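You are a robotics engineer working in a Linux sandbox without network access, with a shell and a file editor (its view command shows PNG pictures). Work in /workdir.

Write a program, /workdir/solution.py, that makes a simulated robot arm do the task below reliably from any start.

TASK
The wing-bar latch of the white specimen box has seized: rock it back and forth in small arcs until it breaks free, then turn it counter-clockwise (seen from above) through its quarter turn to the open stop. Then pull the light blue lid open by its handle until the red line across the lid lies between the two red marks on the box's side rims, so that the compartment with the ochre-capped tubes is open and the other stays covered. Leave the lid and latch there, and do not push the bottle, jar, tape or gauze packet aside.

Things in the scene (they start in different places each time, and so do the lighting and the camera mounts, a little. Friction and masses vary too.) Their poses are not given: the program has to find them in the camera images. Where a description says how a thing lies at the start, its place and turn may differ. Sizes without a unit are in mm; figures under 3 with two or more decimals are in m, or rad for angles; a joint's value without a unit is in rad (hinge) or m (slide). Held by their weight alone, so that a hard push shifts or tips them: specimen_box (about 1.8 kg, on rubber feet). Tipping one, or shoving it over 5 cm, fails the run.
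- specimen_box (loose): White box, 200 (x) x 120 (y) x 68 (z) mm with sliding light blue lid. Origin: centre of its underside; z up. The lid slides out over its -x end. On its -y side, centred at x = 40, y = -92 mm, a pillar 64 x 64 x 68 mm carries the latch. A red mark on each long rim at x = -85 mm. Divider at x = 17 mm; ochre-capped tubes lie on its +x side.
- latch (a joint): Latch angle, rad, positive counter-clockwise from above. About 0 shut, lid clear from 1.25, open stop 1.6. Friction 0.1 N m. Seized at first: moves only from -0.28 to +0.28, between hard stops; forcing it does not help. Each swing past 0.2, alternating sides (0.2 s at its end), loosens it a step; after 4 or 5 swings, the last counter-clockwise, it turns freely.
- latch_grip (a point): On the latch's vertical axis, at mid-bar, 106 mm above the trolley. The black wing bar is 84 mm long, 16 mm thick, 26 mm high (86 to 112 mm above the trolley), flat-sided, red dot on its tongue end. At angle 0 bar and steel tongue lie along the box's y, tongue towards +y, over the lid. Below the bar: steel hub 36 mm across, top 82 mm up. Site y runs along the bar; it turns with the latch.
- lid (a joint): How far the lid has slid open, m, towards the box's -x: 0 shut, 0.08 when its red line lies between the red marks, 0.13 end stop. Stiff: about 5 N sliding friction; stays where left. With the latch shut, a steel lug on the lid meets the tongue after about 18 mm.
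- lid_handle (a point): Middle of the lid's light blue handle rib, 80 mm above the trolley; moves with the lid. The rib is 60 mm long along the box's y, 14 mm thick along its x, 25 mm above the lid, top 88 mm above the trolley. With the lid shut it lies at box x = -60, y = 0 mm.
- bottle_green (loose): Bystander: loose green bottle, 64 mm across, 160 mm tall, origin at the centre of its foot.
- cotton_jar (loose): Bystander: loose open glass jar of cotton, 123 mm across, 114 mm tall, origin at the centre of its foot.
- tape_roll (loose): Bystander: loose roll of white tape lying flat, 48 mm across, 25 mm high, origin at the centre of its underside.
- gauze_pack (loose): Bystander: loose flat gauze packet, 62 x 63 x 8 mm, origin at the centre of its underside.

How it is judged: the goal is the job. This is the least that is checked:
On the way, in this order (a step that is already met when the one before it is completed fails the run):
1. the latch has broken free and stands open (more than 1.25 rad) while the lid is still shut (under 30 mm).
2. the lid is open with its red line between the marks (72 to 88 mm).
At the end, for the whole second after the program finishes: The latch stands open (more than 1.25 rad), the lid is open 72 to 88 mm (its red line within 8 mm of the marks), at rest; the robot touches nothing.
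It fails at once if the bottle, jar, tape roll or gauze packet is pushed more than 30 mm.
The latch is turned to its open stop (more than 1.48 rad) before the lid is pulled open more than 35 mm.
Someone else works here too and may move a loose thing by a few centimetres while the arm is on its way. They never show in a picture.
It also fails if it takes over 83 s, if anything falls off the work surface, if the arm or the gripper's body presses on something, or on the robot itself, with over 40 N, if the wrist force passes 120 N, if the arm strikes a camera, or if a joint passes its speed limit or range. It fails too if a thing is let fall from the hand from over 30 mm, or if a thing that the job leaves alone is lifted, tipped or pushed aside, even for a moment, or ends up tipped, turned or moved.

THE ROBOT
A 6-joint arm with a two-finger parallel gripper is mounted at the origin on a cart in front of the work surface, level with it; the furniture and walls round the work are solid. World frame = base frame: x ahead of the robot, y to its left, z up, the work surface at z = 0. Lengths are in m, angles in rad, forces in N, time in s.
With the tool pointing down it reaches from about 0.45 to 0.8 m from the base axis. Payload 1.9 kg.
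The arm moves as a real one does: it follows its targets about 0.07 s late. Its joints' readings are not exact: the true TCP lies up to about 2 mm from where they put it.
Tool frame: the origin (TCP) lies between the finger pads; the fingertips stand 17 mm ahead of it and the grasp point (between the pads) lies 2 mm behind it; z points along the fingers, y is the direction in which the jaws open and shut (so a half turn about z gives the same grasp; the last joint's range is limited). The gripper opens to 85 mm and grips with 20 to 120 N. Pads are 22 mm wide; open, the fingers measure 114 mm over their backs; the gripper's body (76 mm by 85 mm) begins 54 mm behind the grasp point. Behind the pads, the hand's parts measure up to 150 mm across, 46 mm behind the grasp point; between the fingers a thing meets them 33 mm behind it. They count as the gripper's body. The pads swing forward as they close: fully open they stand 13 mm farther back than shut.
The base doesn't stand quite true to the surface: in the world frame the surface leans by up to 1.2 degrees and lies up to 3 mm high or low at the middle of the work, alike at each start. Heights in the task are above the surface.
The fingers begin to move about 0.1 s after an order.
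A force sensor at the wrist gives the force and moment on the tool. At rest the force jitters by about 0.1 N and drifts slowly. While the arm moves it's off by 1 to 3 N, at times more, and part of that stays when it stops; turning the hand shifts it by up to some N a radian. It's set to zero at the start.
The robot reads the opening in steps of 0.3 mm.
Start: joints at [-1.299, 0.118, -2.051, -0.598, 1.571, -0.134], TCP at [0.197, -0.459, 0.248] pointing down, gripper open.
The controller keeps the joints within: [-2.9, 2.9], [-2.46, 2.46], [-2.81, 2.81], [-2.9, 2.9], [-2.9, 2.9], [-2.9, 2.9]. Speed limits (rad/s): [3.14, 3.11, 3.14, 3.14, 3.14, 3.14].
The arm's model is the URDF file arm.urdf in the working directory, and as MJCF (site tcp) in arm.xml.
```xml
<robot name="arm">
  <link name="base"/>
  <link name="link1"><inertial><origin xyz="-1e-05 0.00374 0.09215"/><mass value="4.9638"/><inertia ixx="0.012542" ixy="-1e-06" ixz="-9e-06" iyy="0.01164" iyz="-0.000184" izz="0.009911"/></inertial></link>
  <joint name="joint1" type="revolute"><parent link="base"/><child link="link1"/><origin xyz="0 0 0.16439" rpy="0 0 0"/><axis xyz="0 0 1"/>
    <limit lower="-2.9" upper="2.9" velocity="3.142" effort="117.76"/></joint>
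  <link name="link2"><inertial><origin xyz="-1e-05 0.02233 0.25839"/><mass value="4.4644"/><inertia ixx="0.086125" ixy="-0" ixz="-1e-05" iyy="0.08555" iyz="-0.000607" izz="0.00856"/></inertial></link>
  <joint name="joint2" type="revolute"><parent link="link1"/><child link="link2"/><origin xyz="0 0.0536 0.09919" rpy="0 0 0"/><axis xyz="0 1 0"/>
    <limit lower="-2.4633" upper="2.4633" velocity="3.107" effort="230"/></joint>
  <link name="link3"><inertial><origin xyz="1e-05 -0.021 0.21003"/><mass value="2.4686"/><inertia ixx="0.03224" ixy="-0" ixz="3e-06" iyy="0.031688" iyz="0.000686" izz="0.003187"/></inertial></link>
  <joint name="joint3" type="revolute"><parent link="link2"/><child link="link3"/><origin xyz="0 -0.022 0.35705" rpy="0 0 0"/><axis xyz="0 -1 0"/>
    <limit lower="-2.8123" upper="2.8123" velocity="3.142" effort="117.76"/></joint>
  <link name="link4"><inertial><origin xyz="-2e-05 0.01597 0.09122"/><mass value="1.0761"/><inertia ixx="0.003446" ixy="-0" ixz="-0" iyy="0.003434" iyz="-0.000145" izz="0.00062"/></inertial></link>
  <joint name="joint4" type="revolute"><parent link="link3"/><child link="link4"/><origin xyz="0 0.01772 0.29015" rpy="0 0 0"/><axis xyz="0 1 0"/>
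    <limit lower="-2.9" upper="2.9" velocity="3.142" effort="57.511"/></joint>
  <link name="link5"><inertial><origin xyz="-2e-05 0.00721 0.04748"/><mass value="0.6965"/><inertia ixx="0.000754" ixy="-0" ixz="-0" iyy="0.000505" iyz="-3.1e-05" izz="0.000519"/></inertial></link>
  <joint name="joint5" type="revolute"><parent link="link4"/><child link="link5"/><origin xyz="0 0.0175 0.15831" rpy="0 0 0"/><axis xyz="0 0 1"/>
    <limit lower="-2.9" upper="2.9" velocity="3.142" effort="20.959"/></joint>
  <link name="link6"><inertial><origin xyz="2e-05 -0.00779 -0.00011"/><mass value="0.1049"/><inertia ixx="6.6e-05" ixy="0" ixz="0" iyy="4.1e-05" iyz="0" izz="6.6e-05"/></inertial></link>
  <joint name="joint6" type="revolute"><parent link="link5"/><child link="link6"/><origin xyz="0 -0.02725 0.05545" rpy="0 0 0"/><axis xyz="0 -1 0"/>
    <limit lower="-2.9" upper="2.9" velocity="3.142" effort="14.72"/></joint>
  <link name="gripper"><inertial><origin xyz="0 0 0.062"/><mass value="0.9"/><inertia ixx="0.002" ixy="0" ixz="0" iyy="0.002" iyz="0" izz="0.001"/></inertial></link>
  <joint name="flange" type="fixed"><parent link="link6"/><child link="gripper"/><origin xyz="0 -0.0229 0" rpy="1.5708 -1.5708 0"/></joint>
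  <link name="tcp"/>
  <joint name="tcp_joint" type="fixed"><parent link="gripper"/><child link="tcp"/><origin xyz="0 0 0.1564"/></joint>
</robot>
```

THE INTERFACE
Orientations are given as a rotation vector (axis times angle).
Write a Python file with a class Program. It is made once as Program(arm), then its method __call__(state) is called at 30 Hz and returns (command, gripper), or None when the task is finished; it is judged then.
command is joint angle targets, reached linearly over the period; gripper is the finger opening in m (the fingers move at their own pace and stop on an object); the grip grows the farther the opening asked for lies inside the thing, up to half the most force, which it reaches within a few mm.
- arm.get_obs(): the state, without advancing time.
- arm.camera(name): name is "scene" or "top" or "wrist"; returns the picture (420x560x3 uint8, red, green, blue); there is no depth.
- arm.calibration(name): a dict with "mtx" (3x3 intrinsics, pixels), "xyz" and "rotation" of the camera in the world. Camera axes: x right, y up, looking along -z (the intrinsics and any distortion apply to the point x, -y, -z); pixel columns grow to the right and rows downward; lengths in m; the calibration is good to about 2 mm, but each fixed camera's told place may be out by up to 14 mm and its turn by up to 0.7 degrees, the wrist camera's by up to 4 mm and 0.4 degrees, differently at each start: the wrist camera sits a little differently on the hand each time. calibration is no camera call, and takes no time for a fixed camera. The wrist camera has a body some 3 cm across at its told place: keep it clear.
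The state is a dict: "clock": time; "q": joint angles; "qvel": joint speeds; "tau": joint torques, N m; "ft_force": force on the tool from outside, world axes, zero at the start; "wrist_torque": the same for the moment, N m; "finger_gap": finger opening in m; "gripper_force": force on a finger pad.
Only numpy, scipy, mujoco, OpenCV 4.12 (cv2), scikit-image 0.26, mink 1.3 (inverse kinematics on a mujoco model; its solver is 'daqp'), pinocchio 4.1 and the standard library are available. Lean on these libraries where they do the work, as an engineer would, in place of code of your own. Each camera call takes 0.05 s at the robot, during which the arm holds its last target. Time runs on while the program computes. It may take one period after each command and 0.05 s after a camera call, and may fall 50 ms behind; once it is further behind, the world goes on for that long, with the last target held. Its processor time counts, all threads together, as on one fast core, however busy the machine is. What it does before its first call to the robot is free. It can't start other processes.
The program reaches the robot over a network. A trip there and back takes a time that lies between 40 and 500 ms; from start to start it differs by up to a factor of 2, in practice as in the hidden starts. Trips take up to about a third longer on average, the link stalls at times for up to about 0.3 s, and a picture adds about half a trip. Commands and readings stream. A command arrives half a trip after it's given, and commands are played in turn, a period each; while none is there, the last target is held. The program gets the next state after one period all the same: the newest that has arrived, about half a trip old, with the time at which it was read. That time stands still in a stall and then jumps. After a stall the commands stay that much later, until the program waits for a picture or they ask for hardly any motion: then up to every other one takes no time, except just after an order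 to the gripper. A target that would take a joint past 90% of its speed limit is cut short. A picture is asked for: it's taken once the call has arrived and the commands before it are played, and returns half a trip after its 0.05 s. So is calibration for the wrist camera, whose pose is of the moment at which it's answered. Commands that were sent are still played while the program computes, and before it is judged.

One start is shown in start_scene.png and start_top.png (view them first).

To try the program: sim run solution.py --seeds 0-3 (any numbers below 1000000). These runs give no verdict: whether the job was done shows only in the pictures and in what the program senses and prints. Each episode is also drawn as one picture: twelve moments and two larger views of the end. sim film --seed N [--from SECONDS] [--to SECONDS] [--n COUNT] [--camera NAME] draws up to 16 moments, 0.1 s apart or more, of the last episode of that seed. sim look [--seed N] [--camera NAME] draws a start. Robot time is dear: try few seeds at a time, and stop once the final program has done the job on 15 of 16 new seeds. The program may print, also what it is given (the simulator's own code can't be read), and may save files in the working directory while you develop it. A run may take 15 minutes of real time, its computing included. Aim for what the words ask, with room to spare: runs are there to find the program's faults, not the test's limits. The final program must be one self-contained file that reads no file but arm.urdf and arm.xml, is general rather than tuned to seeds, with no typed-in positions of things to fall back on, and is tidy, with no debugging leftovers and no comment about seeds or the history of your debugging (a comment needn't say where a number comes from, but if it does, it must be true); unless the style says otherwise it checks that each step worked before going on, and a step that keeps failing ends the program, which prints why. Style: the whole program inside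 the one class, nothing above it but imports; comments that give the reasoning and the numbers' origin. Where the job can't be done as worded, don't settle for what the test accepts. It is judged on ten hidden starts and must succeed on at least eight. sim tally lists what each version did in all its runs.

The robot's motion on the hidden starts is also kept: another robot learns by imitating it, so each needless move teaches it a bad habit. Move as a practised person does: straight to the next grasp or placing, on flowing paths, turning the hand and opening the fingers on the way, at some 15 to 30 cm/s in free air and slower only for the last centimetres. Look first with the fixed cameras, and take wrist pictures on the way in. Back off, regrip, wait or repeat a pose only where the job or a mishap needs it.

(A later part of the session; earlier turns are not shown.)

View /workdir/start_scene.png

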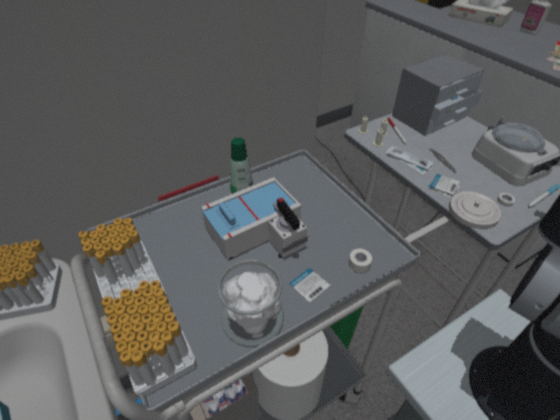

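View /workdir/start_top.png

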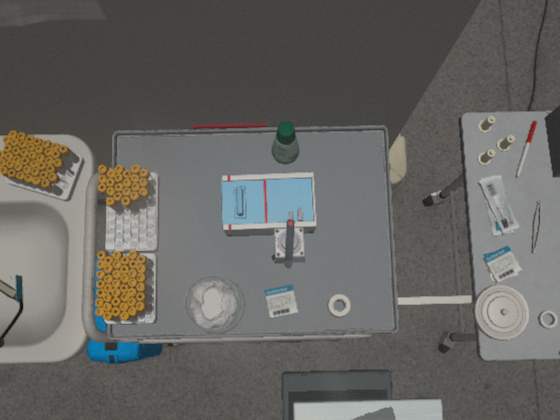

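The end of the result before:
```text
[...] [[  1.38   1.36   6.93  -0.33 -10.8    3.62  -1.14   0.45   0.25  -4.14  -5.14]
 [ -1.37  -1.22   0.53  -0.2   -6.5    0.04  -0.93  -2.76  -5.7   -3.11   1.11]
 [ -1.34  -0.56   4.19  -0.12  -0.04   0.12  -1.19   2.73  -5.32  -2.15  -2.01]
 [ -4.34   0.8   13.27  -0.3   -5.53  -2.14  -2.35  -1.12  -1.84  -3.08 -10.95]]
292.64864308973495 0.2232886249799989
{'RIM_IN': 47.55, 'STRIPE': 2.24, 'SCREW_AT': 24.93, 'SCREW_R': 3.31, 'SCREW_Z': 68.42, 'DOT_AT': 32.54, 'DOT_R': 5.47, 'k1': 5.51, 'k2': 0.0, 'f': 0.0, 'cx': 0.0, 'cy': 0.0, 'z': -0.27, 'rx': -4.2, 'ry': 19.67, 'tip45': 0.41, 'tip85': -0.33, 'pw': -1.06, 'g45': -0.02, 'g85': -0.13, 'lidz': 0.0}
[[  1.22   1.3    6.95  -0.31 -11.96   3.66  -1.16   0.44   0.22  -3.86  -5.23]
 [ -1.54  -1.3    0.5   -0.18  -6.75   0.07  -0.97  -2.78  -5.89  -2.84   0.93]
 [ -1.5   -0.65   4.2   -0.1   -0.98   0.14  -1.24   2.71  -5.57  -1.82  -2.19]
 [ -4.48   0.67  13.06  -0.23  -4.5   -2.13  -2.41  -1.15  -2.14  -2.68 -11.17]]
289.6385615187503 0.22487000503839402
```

```bash
cd /workdir; cat > solution.py <<'E'
from math import comb

import cv2
import mink
import mujoco
import numpy as np
from scipy.ndimage import map_coordinates
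from scipy.optimize import least_squares
from scipy.spatial.transform import Rotation


class Program:
    """Frees and opens the specimen box's latch, then slides its lid to the red marks.

    The top camera finds the box to a centimetre or two. A wrist picture just above each grasp
    fixes it to about a millimetre, and catches a box that was moved meanwhile. The steps are
    generators that yield one command per period.

    A pose is [x, y, z, yaw, lean about x, lean about y] in the world. A box estimate is its pose
    followed by the lid's opening and the latch's angle. Units are m, rad, N and s.
    """

    RATE = 30
    TRIES = 3

    # The box in its own frame, from the task's description.
    AXIS = np.array([0.040, -0.092, 0.0])       # the latch's axis
    RIM_Z, LID_Z, BAR_Z = 0.068, 0.063, 0.112   # tops of the rims, the lid and the wing bar
    BAR_GRIP_Z, BAR_THICK = 0.106, 0.016
    HANDLE_X, HANDLE_THICK = -0.060, 0.014
    HANDLE_GRIP_Z = 0.087                       # the fingertips, 17 mm lower, clear the lid by 7 mm
    MARK_X, LID_GOAL = -0.085, 0.080
    LINE_X = MARK_X + LID_GOAL                  # the red line with the lid shut
    SEIZED_STOP, OPEN_STOP = 0.28, 1.6
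    SWING = 0.245                               # between the 0.2 that counts and the hard stop

    # Details measured by fitting this model to wrist pictures from several sides.
    RIM_IN, STRIPE = 0.0476, 0.00225            # a rim's inner edge; half the width of line and marks
    SCREW_AT, SCREW_R, SCREW_Z = 0.025, 0.0033, 0.0685  # four dark screws round the latch's axis
    DOT_AT, DOT_R = 0.0326, 0.0055              # the red dot on the bar
    LEAN = (-0.004, 0.017)                      # the surface against the base, alike at each start
    PAD_HALF, PAD_TIP = 0.010, 0.0143           # a pad's outline in the tool frame at the opening below

    OPENING = 0.045                             # some 15 mm of room on each side of bar and handle
    LOOK_Z = 0.16                               # TCP height for wrist pictures: 3 cm clear of the bar

    BOX, LID, BAR, PAD = range(4)               # what a model point is fixed to
    RED, LIGHT = range(2)                       # the image channel in which an edge shows
    DOWN = np.diag([1.0, -1.0, -1.0])           # the tool pointing down at yaw 0

    def __init__(self, arm):
        self.arm = arm
        self.model = mujoco.MjModel.from_xml_path("arm.xml")
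        self.commanded = mink.Configuration(self.model)
        self.measured = mink.Configuration(self.model)
        self.task = mink.FrameTask("tcp", "site", position_cost=1.0, orientation_cost=0.3)
        self.limits = [mink.ConfigurationLimit(self.model)]
        self.edges = self.model_edges()
        self.mount_error = np.zeros(6)          # the wrist camera's shift and turn, in the tool frame
        self.gap = self.OPENING
        self.state = self.hand = self.box = self.mount = None
        self.steps = self.job()

    def __call__(self, state):
        self.state = state
        return next(self.steps, None)

    # ------------------------------------------------------------------ the job

    def job(self):
        self.commanded.update(self.state["q"])
        position, rotation = self.tool()
        self.hand = np.r_[position, np.arctan2(rotation[1, 0], rotation[0, 0]), 0, 0]
        told = self.arm.calibration("wrist")
        self.mount = (told["mtx"], rotation.T @ (told["xyz"] - position),
                      rotation.T @ Rotation.from_rotvec(told["rotation"]).as_matrix())
        try:
            self.find_box()
            yield from self.travel()
            yield from self.open_latch()
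            yield from self.open_lid()
            print(f"Done: the lid is open {self.box[6] * 1000:.1f} mm.")
        except RuntimeError as reason:
            print(f"Stopped: {reason}.")
        if self.hand[2] < self.LOOK_Z - 0.01:
            yield from self.release()
            yield from self.glide([self.raised(self.hand, self.LOOK_Z)], 0.2)
        yield from self.hold(0.1)

    def travel(self):
        """Swing round the base in one arc, staying above the 160 mm bottle until over the latch."""
        goal = self.latch_view()
        bend = self.raised((self.hand + goal) / 2, self.hand[2])
        radius = (np.hypot(*self.hand[:2]) + np.hypot(*goal[:2])) / 2
        bend[:2] *= radius ** 2 / np.sum(bend[:2] ** 2)     # where the arc's end tangents meet
        yield from self.glide([bend, bend, self.raised(goal, self.hand[2] + 0.02), goal], 0.3)

    def open_latch(self):
        for _ in range(self.TRIES):
            yield from self.look_from_above()
            if (yield from self.grasp(self.latch_pose(self.box[7]), self.BAR_THICK)):
                if self.box[7] < self.SEIZED_STOP + 0.05:
                    yield from self.free_latch()
                yield from self.turn_to_stop()
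                seen = self.look(holding=True)
                print(f"Latch at {self.box[7]:.3f} rad." if seen else "The latch is not in sight.")
                if seen and self.box[7] > self.OPEN_STOP - 0.07:
                    return
            yield from self.move_over(self.latch_view())
        raise RuntimeError("the latch could not be turned to its stop")

    def free_latch(self):
        """Rock the bar until it passes the angle at which the seized latch stops."""
        swings = [-1, 1, -1, 1]
        for _ in range(self.TRIES):
            for side in swings:
                yield from self.twist(side * self.SWING, 1.1)
                yield from self.hold(0.33)
            before = self.torque()
            yield from self.twist(self.SEIZED_STOP + 0.05, 0.3)
            yield from self.hold(0.3)
            print("probe", before, self.torque())
            if self.torque() < 0.3:
                return
            swings = [-1, 1]
        raise RuntimeError("the latch stays seized")

    def turn_to_stop(self):
        yield from self.twist(self.OPEN_STOP + 0.01, 1.2)
        yield from self.hold(0.3)

    def open_lid(self):
        for _ in range(self.TRIES):
            yield from self.move_over(self.raised(self.handle_pose(), self.LOOK_Z - 0.01))
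            yield from self.look_from_above()
            if not (yield from self.grasp(self.handle_pose(), self.HANDLE_THICK)):
                continue
            for _ in range(self.TRIES):
                goal = self.hand.copy()
                goal[:3] -= (self.LID_GOAL - self.box[6]) * self.rotation(self.box)[:, 0]
                yield from self.glide([goal], 0.1)
                yield from self.hold(0.1)
                if not self.look(holding=True):
                    break
                if abs(self.box[6] - self.LID_GOAL) < 0.003:
                    return
        raise RuntimeError("the lid could not be brought to the marks")

    def grasp(self, goal, thickness):
        """Come down astride a rib and close on it. True if the fingers hold a thing that thick."""
        rest = self.state["ft_force"]
        above = self.raised(goal, self.hand[2])
        free = yield from self.glide([above, self.raised(goal, (self.hand[2] + goal[2]) / 2), goal], 0.1,
                                     stop=lambda: np.linalg.norm(self.state["ft_force"] - rest) > 10)
        if not free:
            print("The fingers met something on the way down.")
            return False
        self.gap = thickness - 0.006
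        yield from self.wait(lambda: self.state["gripper_force"] > 15, 1.5)
        if abs(self.state["finger_gap"] - thickness) > 0.003:
            print(f"The grasp missed: the fingers stand {self.state['finger_gap'] * 1000:.0f} mm apart.")
            return False
        return True

    def release(self):
        self.gap = self.OPENING
        yield from self.wait(lambda: self.state["finger_gap"] > self.BAR_THICK + 0.004, 1.5)

    def move_over(self, goal):
        """Let go, lift straight off the rib, and flow on into the crossing and the turn of the hand."""
        yield from self.release()
        lift = self.raised(self.hand, self.LOOK_Z)
        yield from self.glide([lift, lift, self.raised(goal, self.LOOK_Z), goal], 0.2)

    def twist(self, angle, speed):
        goal = self.hand.copy()
        goal[3] = self.latch_pose(angle)[3]
        return (yield from self.glide([goal], 0.1, speed))

    # ------------------------------------------------------------------ hand poses on the box

    def on_box(self, point, angle=0.0):
        """The hand at a point of the box, jaws across a rib along its y, camera over its +y side."""
        yaw = (self.box[3] + np.pi / 2 + np.pi) % (2 * np.pi) - np.pi
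        return np.r_[self.box[:3] + self.rotation(self.box) @ point, yaw + angle, self.box[4:6]]

    def latch_pose(self, angle):
        return self.on_box(self.AXIS + [0, 0, self.BAR_GRIP_Z], angle)

    def latch_view(self):
        """Above the latch, 1 cm towards the lid so that both rims tend to be in the picture."""
        return self.on_box(self.AXIS + [0, 0.01, self.LOOK_Z], self.box[7])

    def handle_pose(self):
        return self.on_box([self.HANDLE_X - self.box[6], 0, self.HANDLE_GRIP_Z])

    @staticmethod
    def raised(pose, height):
        return np.r_[pose[:2], height, pose[3:]]

    @staticmethod
    def rotation(pose):
        return (Rotation.from_rotvec([pose[4], pose[5], 0]) * Rotation.from_rotvec([0, 0, pose[3]])).as_matrix()

    # ------------------------------------------------------------------ motion

    def tool(self):
        self.measured.update(self.state["q"])
        tcp = self.measured.get_transform_frame_to_world("tcp", "site")
        return tcp.translation(), tcp.rotation().as_matrix()

    def torque(self):
        return -self.state["wrist_torque"][2]

    def command(self):
        rotation = mink.SO3.from_matrix(self.rotation(self.hand) @ self.DOWN)
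        self.task.set_target(mink.SE3.from_rotation_and_translation(rotation, self.hand[:3]))
        for _ in range(2):
            step = mink.solve_ik(self.commanded, [self.task], 1.0, "daqp", damping=1e-6, limits=self.limits)
            self.commanded.integrate_inplace(step, 1.0)
        return self.commanded.q.copy(), self.gap

    def hold(self, seconds):
        yield from self.wait(lambda: False, seconds)

    def wait(self, done, seconds):
        for _ in range(round(seconds * self.RATE)):
            if done():
                return
            yield self.command()

    def glide(self, controls, speed, turn_speed=1.5, stop=lambda: False):
        """Follow the Bezier curve from the hand's pose over these control poses; False if stopped."""
        controls = np.array([self.hand, *controls])
        u, n = np.linspace(0, 1, 200)[:, None], len(controls) - 1
        curve = sum(comb(n, k) * u ** k * (1 - u) ** (n - k) * controls[k] for k in range(n + 1))
        step = np.diff(curve, axis=0)
        cruise = np.r_[0, np.cumsum(np.hypot(np.linalg.norm(step[:, :3], axis=1) / speed, step[:, 3] / turn_speed))]
        # Sine-shaped ramps at both ends; each costs half its length in time.
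        ramp = np.clip(cruise[-1], 0.15, 0.7)
        total = max(cruise[-1], ramp) + ramp
        count = int(np.ceil(total * self.RATE))
        t = (np.arange(count) + 0.5) * total / count
        pace = np.sin(np.pi / 2 * np.minimum(1, np.minimum(t, total - t) / ramp)) ** 2
        for done in np.cumsum(pace) / pace.sum() * cruise[-1]:
            if stop():
                return False
            self.hand = np.array([np.interp(done, cruise, column) for column in curve.T])
            yield self.command()
        return True

    # ------------------------------------------------------------------ looking

    def find_box(self):
        told = self.arm.calibration("top")
        camera = (told["mtx"], told["xyz"], Rotation.from_rotvec(told["rotation"]).as_matrix())
        for _ in range(self.TRIES):
            self.box = self.search(self.channels(self.arm.camera("top")), camera)
            if self.box is not None:
                return
        raise RuntimeError("the top camera does not show the box")

    def look_from_above(self):
        """Fix the box's pose from where the hand is; if the view is poor, rise for a wider one."""
        for attempt in range(self.TRIES):
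            if attempt:
                yield from self.glide([self.raised(self.hand, self.hand[2] + 0.05)], 0.2)
            yield from self.hold(0.07)          # the arm's lag
            if self.look(holding=False):
                return
        raise RuntimeError("the wrist camera does not show the box")

    def look(self, holding):
        """Update the box estimate from a wrist picture. False if the model does not fit it."""
        channels = self.channels(self.arm.camera("wrist"))
        self.state = self.arm.get_obs()
        tool = self.tool()
        box = self.search(channels, self.wrist_camera(tool, self.mount_error))
        if box is None:
            return False
        box, mount_error, good = self.refine(channels, tool, box, holding)
        body = self.edges[:, 10]
        self.good = [good[body == b].sum() for b in range(4)]
        if good[body == self.BOX].sum() < 30 or good[body == self.LID].sum() < 12:
            return False
        self.box, self.mount_error = box, mount_error
        return True

    def wrist_camera(self, tool, error):
        (position, rotation), (matrix, shift, turn) = tool, self.mount
        return (matrix, position + rotation @ (shift + error[:3]),
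                rotation @ Rotation.from_rotvec(error[3:]).as_matrix() @ turn)

    @staticmethod
    def channels(image):
        """Redness (red above 0, white near 0, the lid below; hardly changed by shadows) and brightness."""
        r, g, b = cv2.split(cv2.GaussianBlur(image.astype(np.float32), (0, 0), 0.7))
        return (2 * r - g - b) / (r + g + b + 30), (r + g + b) / 765

    @staticmethod
    def project(camera, points):
        matrix, position, rotation = camera
        local = (points - position) @ rotation
        return matrix[:2, 2] + matrix[0, 0] * local[..., :2] * [1, -1] / -local[..., 2:]

    @staticmethod
    def on_plane(camera, pixels, height):
        matrix, position, rotation = camera
        rays = np.c_[(pixels - matrix[:2, 2]) / matrix[0, 0] * [1, -1], -np.ones(len(pixels))] @ rotation.T
        return position + rays * (height - position[2]) / rays[:, 2:]

    @staticmethod
    def sample(channel, pixels):
        return map_coordinates(channel, [pixels[..., 1], pixels[..., 0]], order=1, cval=np.nan)

    def search(self, channels, camera):
        """A rough box estimate, or None: try every red streak that could be the lid's line."""
        red = channels[self.RED]
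        count, labels, stats, _ = cv2.connectedComponentsWithStats((red > 0.25).astype(np.uint8))
        best, best_score = None, 0.5
        for label in np.flatnonzero(stats[1:, cv2.CC_STAT_AREA] > 30) + 1:
            points = self.on_plane(camera, np.argwhere(labels == label)[:, ::-1], self.LID_Z)[:, :2]
            centre = points.mean(axis=0)
            axes = np.linalg.svd(points - centre, full_matrices=False)[2]
            length, width = np.ptp(points @ axes.T, axis=0)
            if 0.035 < length < 0.11 and width < 0.012:
                for along in (axes[0], -axes[0]):
                    box, score = self.box_round_line(red, camera, centre, np.arctan2(-along[0], along[1]))
                    if score > best_score:
                        best, best_score = box, score
        return best

    def box_round_line(self, red, camera, centre, yaw):
        """The best box, and its score, whose line has this yaw and passes through this point."""
        rotation = self.rotation([0, 0, 0, yaw, *self.LEAN])

        def redness(origins, points):
            pixels = self.project(camera, origins[:, None] + np.array(points) @ rotation.T)
            return np.nan_to_num(self.sample(red, pixels))

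        # The marks tell how far the lid is open; they and the rims tell where along the line we are.
        lid, side = (grid.ravel() for grid in np.meshgrid(np.arange(-0.002, 0.131, 0.002),
                                                          np.arange(-0.03, 0.031, 0.002)))
        origins = np.r_[centre, 0] + np.c_[lid - self.LINE_X, side, np.zeros(len(lid))] @ rotation.T
        origins[:, :2] -= self.LID_Z * rotation[:2, 2]
        origins[:, 2] = 0
        marks = [(self.MARK_X, s * y, self.RIM_Z) for y in (0.050, 0.054, 0.058) for s in (-1, 1)]
        rims, inside = ([(x, s * y, self.RIM_Z) for x in (-0.075, -0.04, -0.02) for s in (-1, 1)]
                        for y in (0.051, 0.044))
        scores = (redness(origins, marks).clip(0, 0.6).mean(axis=1)
                  + 2 * (redness(origins, rims).clip(-0.1, 0) - redness(origins, inside).clip(-0.1, 0)).mean(axis=1))
        k = np.argmax(scores)
        # The dot tells the latch's angle, and on which side of the line the latch lies.
        angles = np.arange(-0.4, 1.8, 0.02)
        circle = self.AXIS + np.c_[-self.DOT_AT * np.sin(angles), self.DOT_AT * np.cos(angles),
                                   np.full(len(angles), self.BAR_Z)]
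        dot = np.convolve(redness(origins[k:k + 1], circle)[0].clip(0, 0.6), np.ones(15) / 15, "same")
        return np.r_[origins[k], yaw, self.LEAN, lid[k], angles[np.argmax(dot)]], scores[k] + dot.max() / 2

    def model_edges(self):
        """One row per edge point: place, direction in which its channel rises, edge direction, channel, body."""
        rows = []

        def line(start, end, rise, channel, body, count):
            along = np.subtract(end, start) / np.linalg.norm(np.subtract(end, start))
            rows.extend([*point, *rise, *along, channel, body] for point in np.linspace(start, end, count))

        def disc(centre, radius, sign, channel, body, count):
            for angle in np.linspace(0, 2 * np.pi, count, endpoint=False):
                out = np.array([np.cos(angle), np.sin(angle), 0])
                rows.append([*(centre + radius * out), *(sign * out), -out[1], out[0], 0, channel, body])

        z, w, tip = self.RIM_Z, self.PAD_HALF, self.PAD_TIP
        for s in (-1, 1):
            line((-0.075, s * self.RIM_IN, z), (0.080, s * self.RIM_IN, z), (0, s, 0), self.RED, self.BOX, 30)
            x = self.LINE_X + s * self.STRIPE
            line((x, -0.042, self.LID_Z), (x, 0.042, self.LID_Z), (-s, 0, 0), self.RED, self.LID, 20)
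            for t in (-1, 1):
                x = self.MARK_X + t * self.STRIPE
                line((x, s * 0.051, z), (x, s * 0.057, z), (-t, 0, 0), self.RED, self.BOX, 6)
                screw = self.AXIS + [s * self.SCREW_AT, t * self.SCREW_AT, self.SCREW_Z]
                disc(screw, self.SCREW_R, 1, self.LIGHT, self.BOX, 10)
            y = s * self.OPENING / 2
            line((w, y + s * 0.001, tip), (w, y + s * 0.006, tip), (0, 0, 1), self.LIGHT, self.PAD, 10)
            line((0.008, y, tip), (-0.008, y, tip), (0, -s, 0), self.LIGHT, self.PAD, 10)
            line((-w, y, tip - 0.003), (-w, y, tip - 0.025), (0, -s, 0), self.LIGHT, self.PAD, 10)
        disc(self.AXIS + [0, self.DOT_AT, self.BAR_Z], self.DOT_R, -1, self.RED, self.BAR, 16)
        return np.array(rows)

    def render(self, estimate, tool, points):
        """Pixels of the model's edge points, for a box estimate followed by the wrist camera's error."""
        body = self.edges[:, 10]
        local = points.copy()
        local[body == self.LID, 0] -= estimate[6]
        bar, pad = body == self.BAR, body == self.PAD
        local[bar] = Rotation.from_rotvec([0, 0, estimate[7]]).apply(local[bar] - self.AXIS) + self.AXIS
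        world = local @ self.rotation(estimate).T + estimate[:3]
        world[pad] = points[pad] @ tool[1].T + tool[0]
        return self.project(self.wrist_camera(tool, estimate[8:]), world)

    def find_edges(self, channels, estimate, tool, reach):
        """Look across each predicted edge for the steepest rise: pixels, normals, and which were found."""
        points, channel = self.edges[:, :3], self.edges[:, 9]
        pixels = self.render(estimate, tool, points)
        rise, along = (self.render(estimate, tool, points + 1e-4 * self.edges[:, k:k + 3]) - pixels for k in (3, 6))
        normals = along[:, ::-1] * [1, -1] / np.linalg.norm(along, axis=1, keepdims=True)
        normals *= np.sign(np.sum(normals * rise, axis=1, keepdims=True))
        steps = np.arange(-reach - 1, reach + 1.1, 0.5)
        track = pixels[:, None] + steps[:, None] * normals[:, None]
        profile = np.where(channel[:, None] == self.RED, *(self.sample(c, track) for c in channels))
        slope = np.nan_to_num(profile[:, 2:] - profile[:, :-2])
        best = np.argmax(slope[:, 1:-1], axis=1) + 1
        low, peak, high = (slope[np.arange(len(slope)), best + k] for k in (-1, 0, 1))
        found = (peak > 0.02) & (peak >= low) & (peak >= high)
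        shift = steps[best + 1] + 0.25 * (high - low) / np.maximum(2 * peak - low - high, 1e-6)
        return pixels + shift[:, None] * normals, normals, found

    def refine(self, channels, tool, box, holding):
        """Fit box and camera mount to the picture's edges; also returns which edge points agree.

        The open pads stand at a known place in the tool frame, so they give away the mount's error,
        which would else put the hand up to 4 mm off the latch's axis. Closed, they are left out.
        """
        prior = np.r_[box, self.mount_error if holding else np.zeros(6)]
        mount_spread = np.repeat([0.003, 0.005], 3) * (0.01 if holding else 1)
        spread = np.r_[0.05, 0.05, 0.003, 0.1, 0.003, 0.003, 0.02, 0.2, mount_spread]
        pad = self.edges[:, 10] == self.PAD
        estimate = np.r_[box, self.mount_error]
        for reach, pad_reach in ((8, 18), (4, 4), (2, 2)):
            on_box, on_pads = (self.find_edges(channels, estimate, tool, r) for r in (reach, pad_reach))
            pixels = np.where(pad[:, None], on_pads[0], on_box[0])
            normals, found = on_box[1], np.where(pad, on_pads[2] & (not holding), on_box[2])

            def miss(values):
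                return np.sum((self.render(values, tool, self.edges[:, :3]) - pixels) * normals, axis=1)

            def residuals(values):
                # Edge misses count by a Cauchy loss, so shadows' edges drop out; the priors count in full.
                scaled = miss(values)[found] / (reach / 4)
                return np.r_[np.sign(scaled) * np.sqrt(np.log1p(scaled ** 2)), (values - prior) / spread]

            estimate = least_squares(residuals, estimate, x_scale=spread, ftol=1e-3, max_nfev=12).x
        return estimate[:8], estimate[8:], found & (np.abs(miss(estimate)) < 1)
E
cat > t2.py <<'E'
import pickle,glob,cv2,numpy as np,time
from solution import *
np.set_printoptions(precision=1,suppress=True,linewidth=190)
D=[pickle.load(open(f,'rb')) for f in sorted(glob.glob('d/w*.pkl'))]
class A:
    def camera(s,n):return s.x['im']
    def calibration(s,n):return s.x['cal']
    def get_obs(s):return s.x['st']
for e in D:
    a=A();p=Program(a);a.x=e[1];p.state=a.x['st'];pos,rot=p.tool();told=a.x['cal']
    p.mount=(told["mtx"], rot.T @ (told["xyz"] - pos),rot.T @ Rotation.from_rotvec(told["rotation"]).as_matrix())
    a.x=e[0];p.find_box();print(p.box*1e3)
    for k in(3,4,5):
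        a.x=e[k];t=time.process_time();ok=p.look(False);print(k,ok,p.box*1e3,p.latch_pose(0)[:3]*1e3,p.mount_error*1e3,np.array(p.good),round(time.process_time()-t,3))
E
OMP_NUM_THREADS=1 OPENBLAS_NUM_THREADS=1 python3 t2.py
```

```text
[  574.2   173.2     0.  -1659.5    -4.     17.      4.    -60. ]
3 True [  563.4   170.8     0.1 -1657.2    -0.1    15.8     3.4   -30.3] [470.  138.9 107.6] [ 3.4 -1.6  0.2 -3.2 -1.7 -5. ] [109  40  16  60] 0.068
4 True [  563.2   171.2     0.1 -1658.1    -2.1    19.6     2.9   -45. ] [470.1 139.6 108. ] [ 3.8 -1.   0.4 -0.6 -3.6 -2.2] [96 40 16 38] 0.059
5 True [  563.    171.     -2.  -1663.2    -4.8    17.2     3.3  -597.7] [469.5 140.2 105.7] [ 3.  -0.5 -0.1  3.2  1.6 -2. ] [90 40  1 60] 0.061
[  573.2   145.4     0.  -1505.8    -4.     17.      4.     80. ]
3 True [  587.7   143.5     0.  -1497.     -0.2    17.3     2.8    25.4] [500.8  96.9 107.5] [-0.2 -1.1 -2.9 -6.6 -0.5  0.2] [77 32 16 60] 0.058
4 True [  587.3   143.9    -0.3 -1497.3    -4.3    20.7     2.3     3.1] [500.7  97.7 107.7] [-0.1 -1.1 -2.7 -6.6 -1.2  0.7] [87 40 16 47] 0.059
5 True [  587.5   143.7    -0.2 -1502.8    -4.6    15.3     3.     14.5] [500.1  98.1 107.4] [ 0.5 -0.1 -2.7 -1.2 -4.8  2.8] [95 40 16 60] 0.055
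[  519.3   191.4     0.  -1714.5    -4.     17.      8.    -60. ]
3 True [  520.7   202.8     1.2 -1720.6    -0.2    16.      7.4   -59.3] [425.5 177.  108.8] [ 0.2 -1.2  1.9 -7.3 -0.6 -0. ] [78 38 16 53] 0.057
4 True [  520.4   203.6    -0.6 -1715.1    -1.1    19.8     6.9   -77.1] [425.7 177.4 107.3] [ 0.5 -1.4  2.9 -6.7 -4.1 -2.5] [99 40 16 53] 0.044
5 True [  519.4   203.5    -0.  -1725.2    -6.     14.7     7.1   -93. ] [423.9 178.8 107.5] [ 0.8 -0.1  2.3 -0.9 -5.2  3.7] [83 40 14 52] 0.04
[  536.5    86.3     0.  -1365.1    -4.     17.      6.    -40. ]
3 True [  540.9    86.2    -0.  -1365.9    -0.1    17.7     5.5   -63.3] [460.8  28.4 107.4] [-2.3 -1.8 -1.1 -3.6 -1.9 -2.4] [78 35 16 60] 0.045
4 True [  541.     87.3     0.2 -1365.3    -3.2    18.      5.1   265.7] [461.   29.7 107.8] [-2.  -1.3 -1.2 -0.5 -3.2 -1.2] [99 40  3 40] 0.044
5 True [  539.4    89.5    -0.4 -1364.7    -4.1    16.      5.5   -80.2] [459.2  32.  107.2] [-2.1 -1.  -1.   1.8 -3.7 -1.2] [91 40 15 60] 0.038
```

```bash
cd /workdir; cat > tail.py <<'E'


import pickle as _pk, time as _tm
_Base = Program
class Program(_Base):
    def __init__(s, arm):
        outer = s
        class A:
            def camera(a, n):
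                im = arm.camera(n); outer.pics.append(dict(n=n, im=im, st=arm.get_obs(), cal=arm.calibration(n) if n != 'wrist' else None)); return im
            calibration = staticmethod(arm.calibration); get_obs = staticmethod(arm.get_obs)
        s.log = []; s.pics = []
        super().__init__(A())
    def look(s, holding):
        old = s.box.copy(); me = s.mount_error.copy(); ok = super().look(holding)
        s.pics[-1].update(holding=holding, old=old, me=me, box=s.box.copy())
        print('  look t=%.1f' % s.state['clock'], ok, np.round((s.box - old)[:4] * 1e3, 1), np.round(s.box[2:] * 1e3, 1), np.round(s.mount_error * 1e3, 1), np.array(getattr(s, 'good', 0)))
        return ok
    def __call__(s, st):
        np.set_printoptions(suppress=True, linewidth=200)
        r = super().__call__(st)
        s.log.append(dict(st, hand=s.hand.copy(), gap=s.gap, box=None if s.box is None else s.box.copy(), tool=s.tool()))
        if r is None:
            name = 'd/r%d.pkl' % (_tm.time() * 1000 % 1e9); print(name)
            _pk.dump(dict(log=s.log, pics=s.pics, mount=s.mount), open(name, 'wb'))
        return r
E
cat > plot.py <<'E'
import pickle,sys,numpy as np,cv2
def panel(t,Y,title,W=1000,H=170):
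    im=np.full((H,W,3),255,np.uint8);Y=np.array(Y,float).reshape(len(t),-1);lo,hi=Y.min(),Y.max();hi+=1e-9
    X=lambda v:((v-t[0])/(t[-1]-t[0])*(W-60)+55);F=lambda v:(H-10-(v-lo)/(hi-lo)*(H-25))
    for s in range(int(t[0])+1,int(t[-1])+1):cv2.line(im,(int(X(s)),0),(int(X(s)),H),(225,)*3);cv2.putText(im,str(s),(int(X(s)),H-1),0,.35,(0,0,0))
    for v in list(np.linspace(lo,hi,5))+([0] if lo<0<hi else []):cv2.line(im,(55,int(F(v))),(W,int(F(v))),(225,)*3 if v else (150,)*3);cv2.putText(im,'%.3g'%v,(0,int(F(v))+4),0,.38,(0,0,0))
    for y,c in zip(Y.T,[(0,0,255),(0,160,0),(255,0,0)]):cv2.polylines(im,[np.c_[X(t),F(y)].astype(np.int32)],False,c,1,cv2.LINE_AA)
    cv2.putText(im,title,(60,12),0,.45,(0,0,0));return im
cols=[]
for f in sys.argv[1:]:
    L=pickle.load(open(f,'rb'))['log'];t=np.array([l['clock'] for l in L]);g=lambda k:np.array([l[k] for l in L])
    b=L[len(L)//3]['box'];yaw=np.array([np.arctan2(l['tool'][1][1,0],l['tool'][1][0,0]) for l in L])-b[3]-np.pi/2
    P=np.array([l['tool'][0] for l in L]);c,s=np.cos(b[3]),np.sin(b[3]);Rb=np.array([[c,-s,0],[s,c,0],[0,0,1]])
    v=np.linalg.norm(np.diff(g('hand')[:,:3],axis=0,prepend=g('hand')[:1,:3]),axis=1)*30
    cols.append(np.vstack([panel(t,np.c_[yaw,g('hand')[:,3]-b[3]-np.pi/2],'angle '+f),panel(t,g('wrist_torque')[:,2],'Tz'),panel(t,g('ft_force')@Rb,'F box frame'),panel(t,np.c_[g('finger_gap')*1e3,g('gripper_force')],'gap, grip'),panel(t,np.c_[v,P[:,2]],'speed, z')]))
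cv2.imwrite('z.png',np.vstack([np.hstack(cols[i:i+2]) for i in range(0,len(cols),2)]))
E
cat solution.py tail.py > dev.py; sim run dev.py --seeds 2-3; python3 plot.py $(ls -t d/r*.pkl | head -2)
```

View /workdir/z.png

```text
seed 2: ran (27.28 s)
  peaks (forces smoothed over 0.04 s; joint_speed as a share of its limit): {'wrist_N': 17.44, 'joint_speed': 0.47}
  printed:
      look t=4.4 True [-10.6  -2.5   0.2   1.8] [    0.2 -1657.7    -0.1    14.9     3.5   -24. ] [ 3.6 -1.7  0.3 -3.7 -3.1 -5.1] [119  40  16  60]
    probe 0.1057103849967406 0.10609850116518851
      look t=14.1 False [0. 0. 0. 0.] [    0.2 -1657.7    -0.1    14.9     3.5   -24. ] [ 3.6 -1.7  0.3 -3.7 -3.1 -5.1] [119  40  16  60]
    The latch is not in sight.
      look t=16.8 True [ 0.7 -0.3 -0.1  1.2] [    0.2 -1656.5    -0.1    16.      3.4  1372.7] [ 3.2 -1.4  0.2 -2.6 -0.1 -3.9] [94 40  3 44]
      look t=20.4 False [0. 0. 0. 0.] [    0.2 -1656.5    -0.1    16.      3.4  1372.7] [ 3.2 -1.4  0.2 -2.6 -0.1 -3.9] [94 40  3 44]
    The latch is not in sight.
      look t=22.0 True [ 0.6 -0.5 -0.4  4.7] [   -0.2 -1651.8    -2.3    17.8     3.   1603.5] [ 3.5 -1.1  0.1  1.2 -2.7 -6.1] [109  40  16  60]
      look t=24.7 False [0. 0. 0. 0.] [   -0.2 -1651.8    -2.3    17.8     3.   1603.5] [ 3.5 -1.1  0.1  1.2 -2.7 -6.1] [109  40  16  60]
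    The latch is not in sight.
    Stopped: the latch could not be turned to its stop.
    d/r214106807.pkl
seed 3: ran (27.54 s)
  peaks (forces smoothed over 0.04 s; joint_speed as a share of its limit): {'wrist_N': 16.42, 'joint_speed': 0.48}
  printed:
      look t=4.5 True [ 1.5 11.5  0.9 -5.1] [    0.9 -1719.6     1.6    15.9     7.4   -56.6] [ 0.1 -1.6  1.7 -9.2  0.5 -0.8] [113  40  16  53]
    probe 0.11805450053467506 0.12647339012028827
      look t=14.1 False [0. 0. 0. 0.] [    0.9 -1719.6     1.6    15.9     7.4   -56.6] [ 0.1 -1.6  1.7 -9.2  0.5 -0.8] [113  40  16  53]
    The latch is not in sight.
      look t=16.8 True [ 1.3 -1.3  0.4  2.2] [    1.3 -1717.4     0.     17.2     3.7  1307.2] [-0.2 -1.4  1.7 -8.7  3.3  0.1] [86 40  2 39]
      look t=20.5 False [0. 0. 0. 0.] [    1.3 -1717.4     0.     17.2     3.7  1307.2] [-0.2 -1.4  1.7 -8.7  3.3  0.1] [86 40  2 39]
    The latch is not in sight.
      look t=22.1 True [ 0.5 -0.1 -1.1  4.8] [    0.2 -1712.7    -2.7    17.5     3.5  1602.8] [ 0.2 -0.6  2.2 -2.8 -1.5  1.4] [106  40  16  53]
      look t=24.9 False [0. 0. 0. 0.] [    0.2 -1712.7    -2.7    17.5     3.5  1602.8] [ 0.2 -0.6  2.2 -2.8 -1.5  1.4] [106  40  16  53]
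    The latch is not in sight.
    Stopped: the latch could not be turned to its stop.
    d/r214106931.pkl
seed 2 drawn, picture: /workdir/pics/film_18_2.png
seed 3 drawn, picture: /workdir/pics/film_18_3.png
2 run
```

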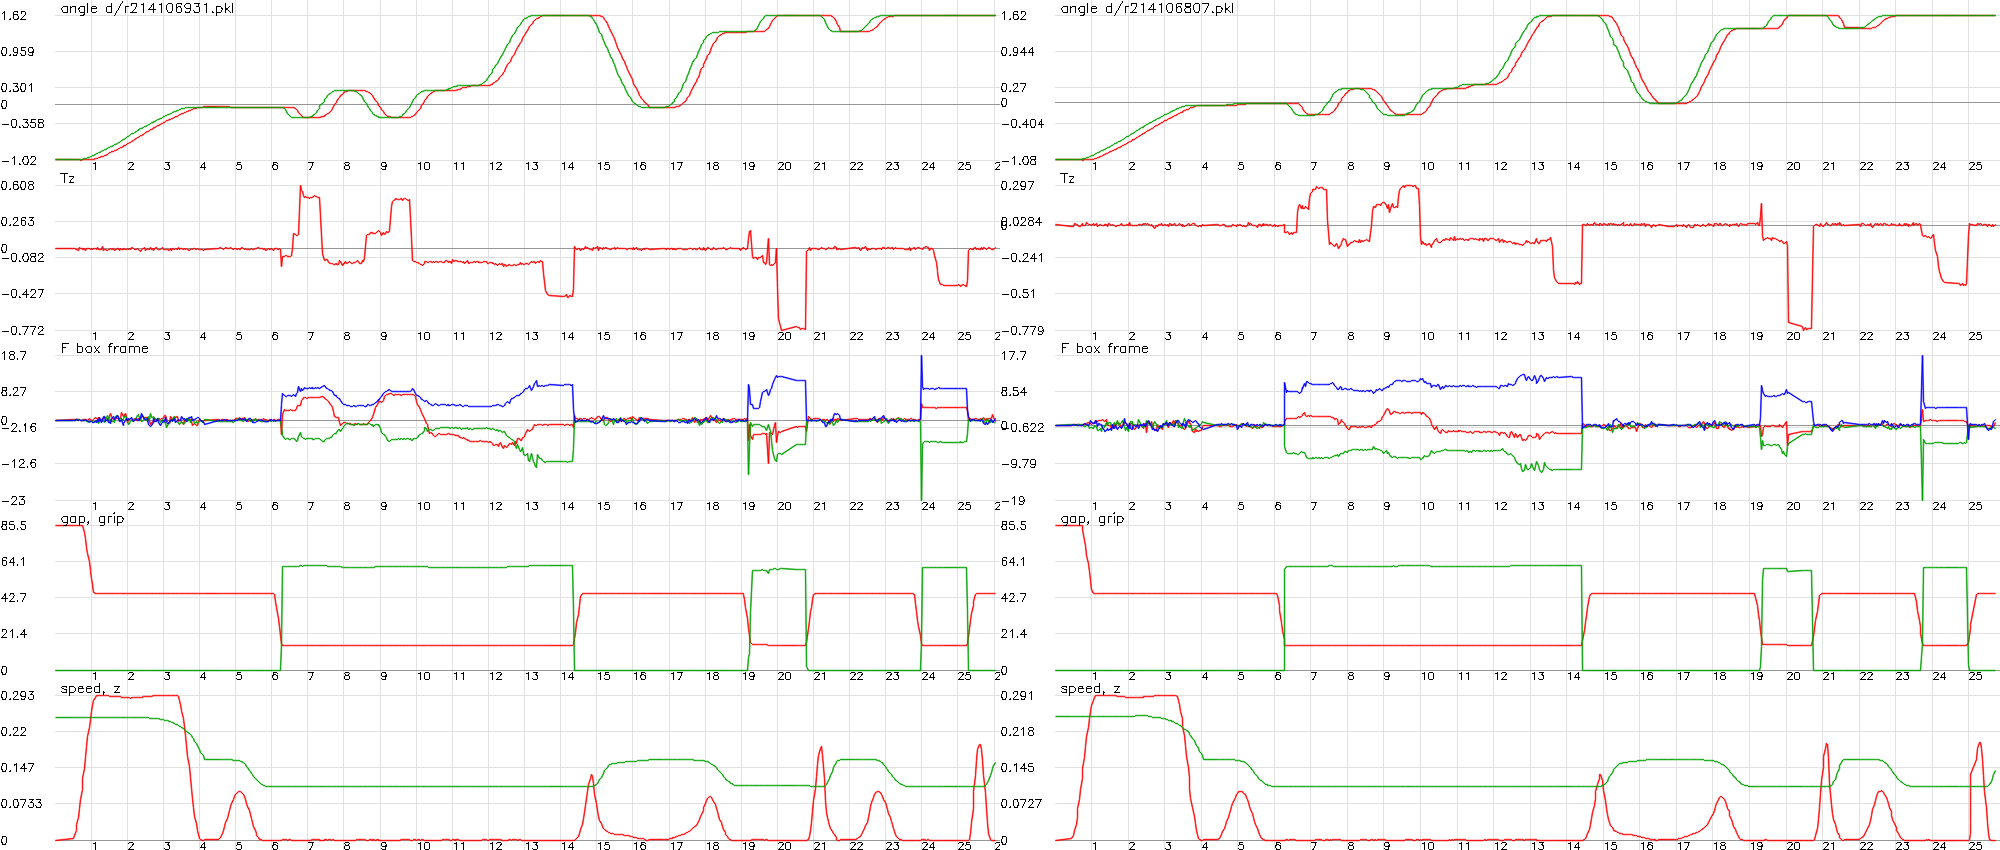

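```bash
cd /workdir; cat > pp.py <<'E'
import pickle,sys,numpy as np,cv2
rows=[]
for f in sys.argv[1:]:
    P=[p['im'][:,:,::-1] for p in pickle.load(open(f,'rb'))['pics'][1:5]];P+=[P[0]*0]*(4-len(P));rows.append(np.hstack(P))
cv2.imwrite('z.png',np.vstack(rows))
E
python3 pp.py $(ls -t d/r*.pkl | head -2)
```

View /workdir/z.png

View /workdir/pics/film_18_3.png

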